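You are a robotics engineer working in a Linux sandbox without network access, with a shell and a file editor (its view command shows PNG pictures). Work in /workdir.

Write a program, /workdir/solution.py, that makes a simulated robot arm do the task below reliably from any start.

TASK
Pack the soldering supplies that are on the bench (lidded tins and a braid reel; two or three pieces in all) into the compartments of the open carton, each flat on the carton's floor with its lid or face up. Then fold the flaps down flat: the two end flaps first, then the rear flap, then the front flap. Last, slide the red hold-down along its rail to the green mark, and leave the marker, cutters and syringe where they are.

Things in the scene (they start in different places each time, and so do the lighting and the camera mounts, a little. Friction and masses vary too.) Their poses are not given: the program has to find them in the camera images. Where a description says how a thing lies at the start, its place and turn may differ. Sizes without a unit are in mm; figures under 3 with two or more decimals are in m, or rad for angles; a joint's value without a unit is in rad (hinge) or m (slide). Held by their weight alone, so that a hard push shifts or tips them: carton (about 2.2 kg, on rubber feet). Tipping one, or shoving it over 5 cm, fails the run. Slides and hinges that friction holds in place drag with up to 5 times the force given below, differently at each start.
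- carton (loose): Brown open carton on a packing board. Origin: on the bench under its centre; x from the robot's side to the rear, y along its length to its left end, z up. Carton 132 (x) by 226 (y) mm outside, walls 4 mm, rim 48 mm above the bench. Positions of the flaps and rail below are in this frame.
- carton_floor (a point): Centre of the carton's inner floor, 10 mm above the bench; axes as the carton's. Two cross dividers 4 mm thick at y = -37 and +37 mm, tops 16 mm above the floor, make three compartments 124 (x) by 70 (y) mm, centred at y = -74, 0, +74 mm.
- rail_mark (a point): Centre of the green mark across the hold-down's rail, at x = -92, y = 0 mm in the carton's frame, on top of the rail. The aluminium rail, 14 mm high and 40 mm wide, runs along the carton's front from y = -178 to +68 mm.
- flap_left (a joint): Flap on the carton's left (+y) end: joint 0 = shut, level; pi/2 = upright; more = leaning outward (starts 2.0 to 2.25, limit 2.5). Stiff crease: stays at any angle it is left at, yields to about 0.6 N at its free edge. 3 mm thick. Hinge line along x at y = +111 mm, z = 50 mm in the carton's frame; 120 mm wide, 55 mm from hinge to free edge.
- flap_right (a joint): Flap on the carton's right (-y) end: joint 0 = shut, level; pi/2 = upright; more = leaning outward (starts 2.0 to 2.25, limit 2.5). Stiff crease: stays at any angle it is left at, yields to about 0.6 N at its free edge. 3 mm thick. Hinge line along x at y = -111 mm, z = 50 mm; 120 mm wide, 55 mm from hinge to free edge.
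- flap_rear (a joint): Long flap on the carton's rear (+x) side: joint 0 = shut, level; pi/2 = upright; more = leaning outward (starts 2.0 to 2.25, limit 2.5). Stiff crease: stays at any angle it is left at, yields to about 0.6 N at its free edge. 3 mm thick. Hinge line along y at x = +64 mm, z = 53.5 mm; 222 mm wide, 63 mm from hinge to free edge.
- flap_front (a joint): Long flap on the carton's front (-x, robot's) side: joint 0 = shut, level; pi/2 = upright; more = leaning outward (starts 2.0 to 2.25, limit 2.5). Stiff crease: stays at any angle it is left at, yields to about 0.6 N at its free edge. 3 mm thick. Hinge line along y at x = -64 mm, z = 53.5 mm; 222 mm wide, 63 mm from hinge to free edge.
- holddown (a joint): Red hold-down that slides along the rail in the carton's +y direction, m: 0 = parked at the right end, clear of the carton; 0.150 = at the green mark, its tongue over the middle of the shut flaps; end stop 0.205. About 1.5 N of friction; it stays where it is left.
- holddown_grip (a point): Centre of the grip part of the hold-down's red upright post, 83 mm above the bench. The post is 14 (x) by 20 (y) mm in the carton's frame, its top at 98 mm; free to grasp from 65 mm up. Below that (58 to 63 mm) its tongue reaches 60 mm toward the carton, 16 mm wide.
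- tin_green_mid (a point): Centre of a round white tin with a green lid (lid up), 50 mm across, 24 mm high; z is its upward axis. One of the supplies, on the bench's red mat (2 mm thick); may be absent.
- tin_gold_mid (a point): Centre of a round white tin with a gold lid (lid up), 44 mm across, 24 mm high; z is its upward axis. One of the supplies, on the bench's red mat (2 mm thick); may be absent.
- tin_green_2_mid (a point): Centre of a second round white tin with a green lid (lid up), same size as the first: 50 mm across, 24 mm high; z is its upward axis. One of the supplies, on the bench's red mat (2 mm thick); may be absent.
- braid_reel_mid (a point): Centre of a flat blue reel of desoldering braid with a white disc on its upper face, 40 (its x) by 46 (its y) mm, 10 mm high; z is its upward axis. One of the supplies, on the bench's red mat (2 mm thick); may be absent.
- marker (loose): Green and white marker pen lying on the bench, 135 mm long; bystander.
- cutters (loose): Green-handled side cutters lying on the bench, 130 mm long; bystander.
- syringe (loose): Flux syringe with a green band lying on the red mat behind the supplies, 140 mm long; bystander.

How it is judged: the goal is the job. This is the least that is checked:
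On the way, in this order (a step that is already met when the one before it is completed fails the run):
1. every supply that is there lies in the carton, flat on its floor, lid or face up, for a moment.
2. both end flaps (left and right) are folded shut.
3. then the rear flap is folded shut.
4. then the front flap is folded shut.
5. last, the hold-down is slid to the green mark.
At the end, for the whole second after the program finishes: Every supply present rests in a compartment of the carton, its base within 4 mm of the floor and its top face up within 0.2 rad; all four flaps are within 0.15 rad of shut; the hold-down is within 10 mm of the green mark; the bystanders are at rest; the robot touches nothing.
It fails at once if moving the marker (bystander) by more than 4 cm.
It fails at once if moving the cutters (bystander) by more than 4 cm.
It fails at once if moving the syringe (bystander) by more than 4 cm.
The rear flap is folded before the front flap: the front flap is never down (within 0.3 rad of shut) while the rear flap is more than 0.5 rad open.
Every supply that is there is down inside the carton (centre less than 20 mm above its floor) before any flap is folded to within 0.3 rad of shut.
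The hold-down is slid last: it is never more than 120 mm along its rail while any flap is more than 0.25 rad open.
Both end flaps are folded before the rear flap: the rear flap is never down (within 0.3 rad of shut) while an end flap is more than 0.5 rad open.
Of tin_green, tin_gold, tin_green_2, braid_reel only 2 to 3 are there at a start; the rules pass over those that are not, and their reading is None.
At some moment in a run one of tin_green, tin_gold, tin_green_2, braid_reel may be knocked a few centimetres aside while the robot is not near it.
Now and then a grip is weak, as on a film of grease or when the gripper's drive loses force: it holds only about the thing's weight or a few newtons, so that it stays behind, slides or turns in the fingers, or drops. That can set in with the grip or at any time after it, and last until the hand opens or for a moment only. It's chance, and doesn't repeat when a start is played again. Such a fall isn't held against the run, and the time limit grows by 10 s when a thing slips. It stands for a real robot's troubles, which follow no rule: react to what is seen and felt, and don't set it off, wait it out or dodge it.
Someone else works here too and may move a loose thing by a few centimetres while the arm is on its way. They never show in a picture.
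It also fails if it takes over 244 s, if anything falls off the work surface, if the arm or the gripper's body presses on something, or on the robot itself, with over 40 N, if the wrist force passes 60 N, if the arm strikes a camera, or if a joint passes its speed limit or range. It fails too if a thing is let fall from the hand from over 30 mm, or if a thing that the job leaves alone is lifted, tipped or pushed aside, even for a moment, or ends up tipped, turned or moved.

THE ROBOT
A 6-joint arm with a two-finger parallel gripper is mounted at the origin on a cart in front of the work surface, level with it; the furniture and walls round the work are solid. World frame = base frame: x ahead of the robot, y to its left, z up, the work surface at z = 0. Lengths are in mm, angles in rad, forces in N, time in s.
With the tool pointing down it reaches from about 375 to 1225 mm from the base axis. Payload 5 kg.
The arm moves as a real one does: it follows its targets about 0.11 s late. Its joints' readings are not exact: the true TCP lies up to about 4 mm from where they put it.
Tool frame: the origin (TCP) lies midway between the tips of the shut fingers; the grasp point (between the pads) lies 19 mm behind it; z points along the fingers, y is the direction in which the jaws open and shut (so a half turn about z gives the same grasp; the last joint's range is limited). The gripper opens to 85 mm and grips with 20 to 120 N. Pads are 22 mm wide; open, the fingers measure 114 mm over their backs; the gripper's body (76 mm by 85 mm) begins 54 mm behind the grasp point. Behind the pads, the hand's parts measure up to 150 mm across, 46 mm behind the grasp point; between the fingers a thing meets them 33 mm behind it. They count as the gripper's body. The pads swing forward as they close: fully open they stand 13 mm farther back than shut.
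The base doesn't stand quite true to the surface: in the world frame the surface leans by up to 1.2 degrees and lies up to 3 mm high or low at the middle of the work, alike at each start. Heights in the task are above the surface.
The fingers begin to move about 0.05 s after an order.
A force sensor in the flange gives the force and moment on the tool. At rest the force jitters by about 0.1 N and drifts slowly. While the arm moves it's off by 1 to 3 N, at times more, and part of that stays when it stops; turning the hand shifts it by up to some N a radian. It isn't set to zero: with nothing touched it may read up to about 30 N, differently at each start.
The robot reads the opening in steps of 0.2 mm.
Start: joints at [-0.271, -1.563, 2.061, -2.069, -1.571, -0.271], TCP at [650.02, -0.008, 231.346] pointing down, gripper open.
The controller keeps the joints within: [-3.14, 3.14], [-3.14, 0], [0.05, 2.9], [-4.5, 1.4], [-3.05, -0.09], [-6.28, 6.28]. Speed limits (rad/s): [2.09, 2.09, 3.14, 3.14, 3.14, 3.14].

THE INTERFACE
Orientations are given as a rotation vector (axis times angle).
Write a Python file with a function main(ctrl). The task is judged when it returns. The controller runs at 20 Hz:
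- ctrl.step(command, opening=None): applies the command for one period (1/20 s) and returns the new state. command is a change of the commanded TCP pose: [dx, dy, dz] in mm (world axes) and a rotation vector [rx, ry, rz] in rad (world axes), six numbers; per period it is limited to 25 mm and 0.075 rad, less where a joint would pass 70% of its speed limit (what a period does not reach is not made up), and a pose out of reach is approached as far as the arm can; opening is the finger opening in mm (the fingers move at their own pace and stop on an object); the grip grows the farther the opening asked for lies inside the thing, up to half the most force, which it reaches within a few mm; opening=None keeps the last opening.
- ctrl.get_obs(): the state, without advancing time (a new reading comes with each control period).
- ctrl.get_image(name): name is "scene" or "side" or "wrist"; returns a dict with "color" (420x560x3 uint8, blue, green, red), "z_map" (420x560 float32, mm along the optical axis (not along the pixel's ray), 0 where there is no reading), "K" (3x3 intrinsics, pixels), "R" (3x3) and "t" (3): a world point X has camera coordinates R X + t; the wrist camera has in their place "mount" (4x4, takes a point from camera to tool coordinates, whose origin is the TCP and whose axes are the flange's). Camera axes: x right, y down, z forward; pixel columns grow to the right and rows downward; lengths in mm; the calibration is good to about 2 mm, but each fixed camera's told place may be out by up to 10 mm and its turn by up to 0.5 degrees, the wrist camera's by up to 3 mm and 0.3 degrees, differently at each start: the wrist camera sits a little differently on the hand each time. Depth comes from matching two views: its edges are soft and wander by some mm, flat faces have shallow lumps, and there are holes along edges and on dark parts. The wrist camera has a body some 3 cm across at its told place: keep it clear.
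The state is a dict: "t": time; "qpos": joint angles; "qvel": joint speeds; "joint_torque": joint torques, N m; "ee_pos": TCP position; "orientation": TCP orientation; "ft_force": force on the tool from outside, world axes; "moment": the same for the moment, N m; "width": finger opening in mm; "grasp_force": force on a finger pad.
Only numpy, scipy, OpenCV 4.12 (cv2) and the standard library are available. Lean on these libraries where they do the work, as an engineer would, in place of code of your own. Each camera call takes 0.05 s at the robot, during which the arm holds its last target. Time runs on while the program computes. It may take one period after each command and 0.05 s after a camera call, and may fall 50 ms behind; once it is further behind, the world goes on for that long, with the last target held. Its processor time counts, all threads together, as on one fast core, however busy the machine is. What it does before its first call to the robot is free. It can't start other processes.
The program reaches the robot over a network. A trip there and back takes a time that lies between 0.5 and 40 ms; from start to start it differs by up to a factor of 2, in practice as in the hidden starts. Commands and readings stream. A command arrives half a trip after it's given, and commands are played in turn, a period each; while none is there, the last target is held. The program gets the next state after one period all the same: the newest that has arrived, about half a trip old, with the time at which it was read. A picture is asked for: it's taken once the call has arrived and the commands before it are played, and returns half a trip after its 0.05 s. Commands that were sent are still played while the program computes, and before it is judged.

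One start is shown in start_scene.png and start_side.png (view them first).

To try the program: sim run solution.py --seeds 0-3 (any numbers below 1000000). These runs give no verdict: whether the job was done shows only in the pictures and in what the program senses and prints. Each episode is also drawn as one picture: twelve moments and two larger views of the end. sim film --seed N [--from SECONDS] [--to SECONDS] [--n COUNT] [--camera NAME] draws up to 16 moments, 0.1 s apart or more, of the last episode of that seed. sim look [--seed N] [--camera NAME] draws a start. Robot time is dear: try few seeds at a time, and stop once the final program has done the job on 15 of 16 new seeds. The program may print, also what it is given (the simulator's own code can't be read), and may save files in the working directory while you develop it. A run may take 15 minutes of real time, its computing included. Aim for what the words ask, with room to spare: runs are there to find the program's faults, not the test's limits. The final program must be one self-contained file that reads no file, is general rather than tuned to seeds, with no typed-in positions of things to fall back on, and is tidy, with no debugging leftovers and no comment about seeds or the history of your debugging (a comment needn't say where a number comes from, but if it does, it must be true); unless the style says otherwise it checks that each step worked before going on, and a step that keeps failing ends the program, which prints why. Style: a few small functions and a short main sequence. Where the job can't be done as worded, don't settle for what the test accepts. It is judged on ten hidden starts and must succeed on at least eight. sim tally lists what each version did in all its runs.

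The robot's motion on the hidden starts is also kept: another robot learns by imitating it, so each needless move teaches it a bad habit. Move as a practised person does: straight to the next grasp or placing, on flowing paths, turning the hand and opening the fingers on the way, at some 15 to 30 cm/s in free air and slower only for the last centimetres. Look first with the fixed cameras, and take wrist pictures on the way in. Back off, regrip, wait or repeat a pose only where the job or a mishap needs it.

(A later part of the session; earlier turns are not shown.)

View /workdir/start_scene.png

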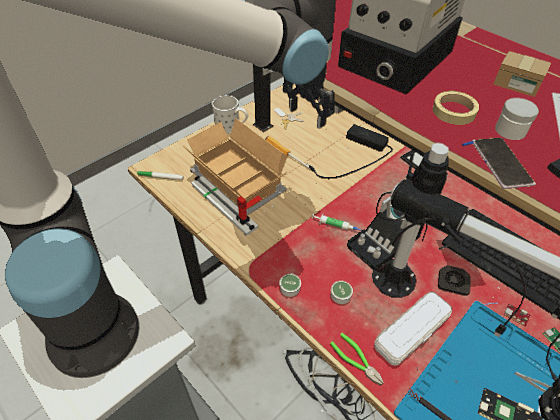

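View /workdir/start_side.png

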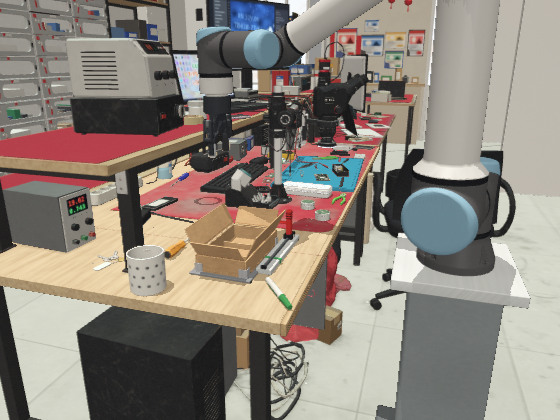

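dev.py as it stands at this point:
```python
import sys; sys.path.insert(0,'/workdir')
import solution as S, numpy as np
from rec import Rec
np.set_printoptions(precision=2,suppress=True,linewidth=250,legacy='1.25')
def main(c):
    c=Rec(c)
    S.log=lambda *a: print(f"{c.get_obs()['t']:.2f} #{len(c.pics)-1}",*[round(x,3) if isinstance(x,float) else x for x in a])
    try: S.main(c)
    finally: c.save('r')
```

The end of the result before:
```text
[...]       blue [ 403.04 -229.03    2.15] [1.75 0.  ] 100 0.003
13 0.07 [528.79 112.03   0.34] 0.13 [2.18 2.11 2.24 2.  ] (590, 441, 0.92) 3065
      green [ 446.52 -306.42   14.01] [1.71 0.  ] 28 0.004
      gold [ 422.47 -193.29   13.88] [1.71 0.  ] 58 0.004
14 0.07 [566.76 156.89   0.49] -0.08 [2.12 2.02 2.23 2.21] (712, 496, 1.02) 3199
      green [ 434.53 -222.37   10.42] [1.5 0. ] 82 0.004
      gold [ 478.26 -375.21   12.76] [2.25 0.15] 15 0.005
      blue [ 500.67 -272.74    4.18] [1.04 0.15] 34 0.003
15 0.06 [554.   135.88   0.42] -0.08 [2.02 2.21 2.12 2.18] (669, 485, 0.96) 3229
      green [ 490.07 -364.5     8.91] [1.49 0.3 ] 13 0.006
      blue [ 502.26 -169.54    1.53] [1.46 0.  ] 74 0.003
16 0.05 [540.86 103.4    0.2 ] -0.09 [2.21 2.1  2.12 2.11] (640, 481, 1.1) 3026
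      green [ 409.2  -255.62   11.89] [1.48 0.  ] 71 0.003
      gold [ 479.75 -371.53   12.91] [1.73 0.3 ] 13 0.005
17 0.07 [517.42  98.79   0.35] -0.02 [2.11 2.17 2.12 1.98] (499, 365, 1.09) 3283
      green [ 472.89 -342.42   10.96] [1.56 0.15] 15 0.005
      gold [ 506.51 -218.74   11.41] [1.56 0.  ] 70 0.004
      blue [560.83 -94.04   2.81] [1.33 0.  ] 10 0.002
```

```bash
cd /workdir; sim run dev.py --seeds 2-3 | cut -c1-330
```

```text
seed 2: ran (45.45 s, 0.09 s of it while the program computed)
  peaks (forces smoothed over 0.04 s; joint_speed as a share of its limit): {'wrist_N': 26.83, 'joint_speed': 0.48}; upsets: ['tin_green was moved 19 mm at 1.5 s']
  printed:
    1.65 #5 pick Supply(colour='blue', centre=array([425.96, -42.06,   4.12]), up=array([-0.  ,  0.01,  1.  ]), yaw=1.2964501213101114) 15.567 [425.96 -42.06  -0.74   1.3    0.  ] [446.67 -24.67 136.32]
    2.12 #6 pick Supply(colour='blue', centre=array([425.95, -41.88,   4.84]), up=array([-0.  ,  0.02,  1.  ]), yaw=1.3024881732915936) 0.737 [425.95 -41.88  -0.03   1.3    0.  ] [423.44 -31.89  70.05]
    3.23 #6 grip 44.178 59.081 [-1.36  0.81  9.94]
    5.16 #7 place [553.45 180.9    2.17] -0.074 [2.17 2.14 2.21 2.12] (2340, 2022, 0.76, array([ 35, 341, 572, 398, 486,  46,  35,  98,  11])) [ 0.37 -0.29 -4.11] [-0.01 -0.01 -1.  ] 1.381 [529.47 189.35 128.76]
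    5.64 #8 place [552.26 180.14   1.07] -0.074 [2.17 2.12 2.22 2.12] (1137, 969, 0.68, array([  0, 133, 289, 258, 222,  38,   0,  29,   0])) [ 0.01 -0.05 -4.07] [ 0. -0. -1.] 1.468 [557.97 252.5  106.92]
    6.54 #8 down [ 0.26 -0.28  0.1 ]
    7.25 #10 left [(array([-0.24, 73.87, 14.3 ]), array([-0.  ,  0.01,  1.  ]))] [552.12 180.1    2.71]
    9.07 #11 pick Supply(colour='green', centre=array([ 487.37, -160.81,   14.07]), up=array([-0.01, -0.02,  1.  ]), yaw=0.6163904985116028) 16.313 [ 487.37 -160.81    5.03    1.49    0.  ] [485.58 -80.94 113.92]
    9.51 #12 pick Supply(colour='green', centre=array([ 487.19, -160.32,   13.13]), up=array([-0.01, -0.  ,  1.  ]), yaw=1.499556767635277) 1.072 [ 487.19 -160.32    4.1     1.49    0.  ] [ 485.7  -146.16   76.36]
    10.66 #12 grip 47.73 59.937 [-1.08  1.24  8.59]
    12.14 #13 place [553.41 180.81   1.53] -0.077 [2.15 2.12 2.22 2.12] (2021, 1719, 0.73, array([212,   0, 437, 380, 521,  45,  45,  79,   0])) [ 0.35 -0.34 -9.62] [-0.01 -0.   -1.  ] 1.547 [521.92  40.46 131.48]
    12.68 #14 place [552.2  178.71   0.6 ] -0.077 [2.15 2.12 2.22 2.12] (3041, 2465, 0.75, array([ 18,   0, 728, 781, 690, 142,   5, 101,   0])) [ 0.1  -0.32 -9.59] [-0.01 -0.   -1.  ] 2.175 [547.05 105.84 105.86]
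    13.57 #14 down [-0.29 -0.04 -0.38]
    14.28 #16 left [(array([  0.16, -74.53,  22.06]), array([-0.  , -0.01,  1.  ]))] [552.1  179.21   2.22]
    a supply is missing; looking for the supplies again
    15.53 #18 search [Supply(colour='green', centre=array([546.83, 104.51,  23.79]), up=array([-0.  , -0.01,  1.  ]), yaw=1.4942569439079647), Supply(colour='gold', centre=array([ 482.04, -292.47,    7.69]), up=array([0., 0., 1.]), yaw=0.8133182782126482)]
    16.39 #20 search [Supply(colour='green', centre=array([546.83, 104.51,  23.79]), up=array([-0.  , -0.01,  1.  ]), yaw=1.4942569439079647), Supply(colour='gold', centre=array([ 482.04, -292.47,    7.69]), up=array([0., 0., 1.]), yaw=0.8133182782126482), Supply(colour='blue', centre=array([558.04, 254.35,  15.87]), up=array([-
    18.22 #21 pick Supply(colour='gold', centre=array([ 482.43, -309.49,   13.3 ]), up=array([-0.02, -0.03,  1.  ]), yaw=0.838792412724665) 17.925 [ 482.35 -310.46    6.9     1.49    0.15] [ 483.59 -213.48  110.  ]
    18.70 #22 pick Supply(colour='gold', centre=array([ 481.98, -309.07,   12.56]), up=array([-0., -0.,  1.]), yaw=0.8277042749470928) 0.956 [ 481.91 -310.04    6.17    1.49    0.15] [ 483.   -287.34   72.84]
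    19.85 #22 grip 41.514 59.66 [-0.69  0.76  6.37]
    22.18 #23 place [552.9  180.89   1.97] -0.076 [2.15 2.12 2.22 2.12] (2477, 1991, 0.74, array([ 17,   0, 614, 608, 516,  96,  48,  92,   0])) [ 0.4  -0.11 -6.98] [-0.16 -0.01 -0.99] 1.481 [539.35 110.74 134.48]
    22.72 #24 place [552.33 179.75   1.01] -0.076 [2.15 2.12 2.21 2.11] (2899, 2309, 0.76, array([ 59, 177, 701, 660, 502, 119,   0,  91,   0])) [ 0.39 -0.15 -6.93] [-0.16 -0.   -0.99] 1.236 [552.43 178.14 108.41]
    23.62 #24 down [ 0.28  0.32 -0.09]
    24.32 #26 left [(array([ -0.12, -76.4 ,  21.76]), array([-0.01,  0.  ,  1.  ])), (array([-0.04, -0.73, 22.09]), array([-0.  , -0.01,  1.  ])), (array([ 0.14, 74.38, 14.12]), array([-0.01,  0.  ,  1.  ]))] [552.28 180.26   2.85]
    25.15 #27 fold right [552.16 177.54   1.73] -0.077 [2.15 2.12 2.22 2.11] (2563, 1978, 0.79, array([172,   0, 574, 588, 391, 107,  76,  70,   0]))
    27.05 #27 pressed True 0.255 [-3.03 -0.6   7.69]
    27.43 #28 angle right 0.038
    28.47 #29 fold left [552.31 181.68   2.33] -0.077 [0.04 2.12 2.22 2.12] (828, 677, 0.7, array([  0,  79, 222, 196, 113,  45,   0,  22,   0]))
    30.32 #29 pressed True 0.673 [-5.14 -0.93 11.29]
    30.69 #30 angle left 0.037
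    32.07 #31 fold rear [555.9  231.68   2.  ] -0.073 [0.04 0.01 2.21 2.12] (2208, 891, 0.69, array([  6,   7, 602,   0, 203,   0,   4,  69,   0]))
    34.47 #31 pressed True 0.605 [-3.28 -0.24  9.71]
    34.80 #32 angle rear 0.044
    35.48 #33 fold front [553.82 230.04   2.02] -0.083 [ 0.04  0.01 -0.    2.1 ] (607, 132, 0.8, array([ 2,  0, 48, 27, 52,  0,  3,  0,  0]))
    37.38 #33 pressed True 0.704 [-5.89  0.03 11.22]
    folding the front flap: the hand bumped into something
    38.17 #34 fold front [552.05 183.88   4.57] -0.079 [ 0.06  0.01 -0.02 -0.02] (1239, 1039, 0.82, array([143,  15, 174, 631,   0,  76,   0,   0,   0]))
    39.92 #34 pressed False -1.191 [-0.22  0.31 -0.26]
    40.24 #35 angle front -0.054
    41.02 #36 rail [ -93.13 -140.03   94.89] [-97.34  -5.51  94.89]
    44.05 #37 rail [-93.14  -6.57  95.89] [-110.86   -4.21   95.89]
    done
    saved data/r_263267343058.pkl
seed 3: ran (34.68 s, 0.11 s of it while the program computed)
  peaks (forces smoothed over 0.04 s; joint_speed as a share of its limit): {'wrist_N': 18.03, 'joint_speed': 0.51}; upsets: ['tin_green was moved 25 mm at 1.5 s', 'tin_green_2 knocked at 30.4 s']
  printed:
    2.06 #5 pick Supply(colour='green', centre=array([ 429.44, -175.46,   13.79]), up=array([ 0.01, -0.  ,  1.  ]), yaw=0.851179707061005) 6.75 [ 429.44 -175.46    4.75    1.64    0.  ] [ 436.72 -112.99  123.55]
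    2.49 #6 pick Supply(colour='green', centre=array([ 428.86, -175.54,   12.68]), up=array([0.01, 0.  , 1.  ]), yaw=0.0699923758540003) 1.252 [ 428.86 -175.54    3.65    1.64    0.  ] [ 430.79 -167.62   79.34]
    3.64 #6 grip 47.73 59.829 [-1.05  1.61  9.29]
    5.47 #7 place [575.62 130.92  -0.17] 0.071 [2.19 2.07 2.18 2.06] (2401, 1978, 0.77, array([ 16,   0, 662, 411, 714,  19,  24, 132,   0])) [ 0.45 -0.19 -9.01] [ 0.  0. -1.] 2.286 [538.43  71.3  130.7 ]
    6.01 #8 place [574.63 129.4   -1.29] 0.072 [2.19 2.09 2.18 2.05] (2759, 2376, 0.71, array([ 12, 279, 636, 631, 558, 102,  43,  89,  26])) [ 0.45 -0.23 -8.99] [-0.    0.01 -1.  ] 1.787 [574.68 129.04 103.95]
    6.91 #8 down [-0.01 -0.22 -0.2 ]
    7.62 #10 left [(array([-0.42, -0.72, 22.3 ]), array([0.01, 0.  , 1.  ]))] [574.74 129.87  -0.16]
    9.60 #11 pick Supply(colour='green', centre=array([ 378.93, -274.05,   13.24]), up=array([ 0., -0.,  1.]), yaw=0.06973259281204147) 9.642 [ 378.93 -274.05    4.2     1.64    0.  ] [ 384.12 -201.29  110.82]
    10.03 #12 pick Supply(colour='green', centre=array([ 378.84, -272.77,   12.73]), up=array([0.01, 0.  , 1.  ]), yaw=0.06806010684152569) 1.381 [ 378.84 -272.77    3.7     1.64    0.  ] [ 382.42 -264.95   76.37]
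    11.18 #12 grip 47.73 59.849 [-0.41  1.66  9.35]
    13.16 #13 place [574.51 128.71  -0.37] 0.072 [2.18 2.09 2.18 2.06] (1936, 1573, 0.75, array([185,   0, 465, 339, 421,   8,  64,  91,   0])) [ 0.45 -0.22 -8.99] [-0.    0.01 -1.  ] 1.59 [531.27   2.65 130.4 ]
    13.69 #14 place [574.5  129.78  -1.47] 0.071 [2.19 2.09 2.18 2.05] (2877, 2313, 0.72, array([ 25,   0, 709, 731, 587, 142,   7, 112,   0])) [ 0.19 -0.2  -8.98] [-0.  0. -1.] 1.325 [579.76  54.91 103.64]
    14.59 #14 down [-0.4   0.05  0.04]
    15.30 #16 left [(array([ -0.2, -74.1,  22.3]), array([0., 0., 1.])), (array([-0.42, -0.93, 22.12]), array([0., 0., 1.]))] [574.68 129.72   1.2 ]
    15.88 #17 fold right [574.64 127.46  -0.26] 0.072 [2.18 2.09 2.18 2.05] (2246, 1764, 0.73, array([162,   0, 517, 526, 331,  96,  64,  68,   0]))
    17.93 #17 pressed True -0.205 [-1.03  1.66  6.35]
    18.31 #18 angle right 0.006
    19.34 #19 fold left [574.41 132.9    0.21] 0.071 [0.01 2.05 2.18 2.05] (816, 703, 0.68, array([  0,  43, 222, 185, 183,  44,   0,  26,   0]))
    21.29 #19 pressed True -0.422 [-3.46 -0.62  8.42]
    21.68 #20 angle left 0.033
    23.06 #21 fold rear [570.4  202.77  -0.12] 0.076 [0.01 0.03 2.18 2.05] (2049, 755, 0.64, array([  0,   0, 525,   0, 146,   0,  23,  61,   0]))
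    25.66 #21 pressed True -0.152 [-2.62 -0.17  5.9 ]
    26.04 #22 angle rear 0.029
    26.72 #23 fold front [569.43 191.32   0.13] 0.081 [0.01 0.03 0.   2.04] (553, 100, 0.68, array([ 0,  0, 47, 16, 37,  0,  0,  0,  0]))
    28.77 #23 pressed True -0.509 [-4.23 -0.71  9.34]
    29.15 #24 angle front 0.026
    29.93 #25 rail [ -95.09 -198.82   98.22] [-97.99 -59.02  98.22]
    33.27 #26 rail [-93.51 -58.54  97.92] [-110.76  -58.37   97.92]
    done
    saved data/r_217397677949.pkl
seed 2 drawn, picture: /workdir/pics/film_30_2.png
seed 3 drawn, picture: /workdir/pics/film_30_3.png
2 run
```

View /workdir/pics/film_30_2.png

```bash
cd /workdir; cat > sheet.py <<'E'
import sys,pickle,cv2,numpy as np
log,pics=pickle.load(open(sys.argv[1],'rb'));idx=[int(a) for a in sys.argv[2:]]
ims=[]
for i in idx:
    im=pics[i][1]['color'].copy();cv2.putText(im,f"#{i} {pics[i][2]['t']:.1f}",(5,20),0,.7,(255,0,255),2);ims.append(im)
while len(ims)%4: ims.append(ims[0]*0)
cv2.imwrite('b.png',np.vstack([np.hstack(ims[i:i+4]) for i in range(0,len(ims),4)]))
E
python3 sheet.py data/r_263267343058.pkl 5 6 7 8 9 10 12 14 15 26 27 28 29 30 31 32 33 35 36 37
```

View /workdir/b.png

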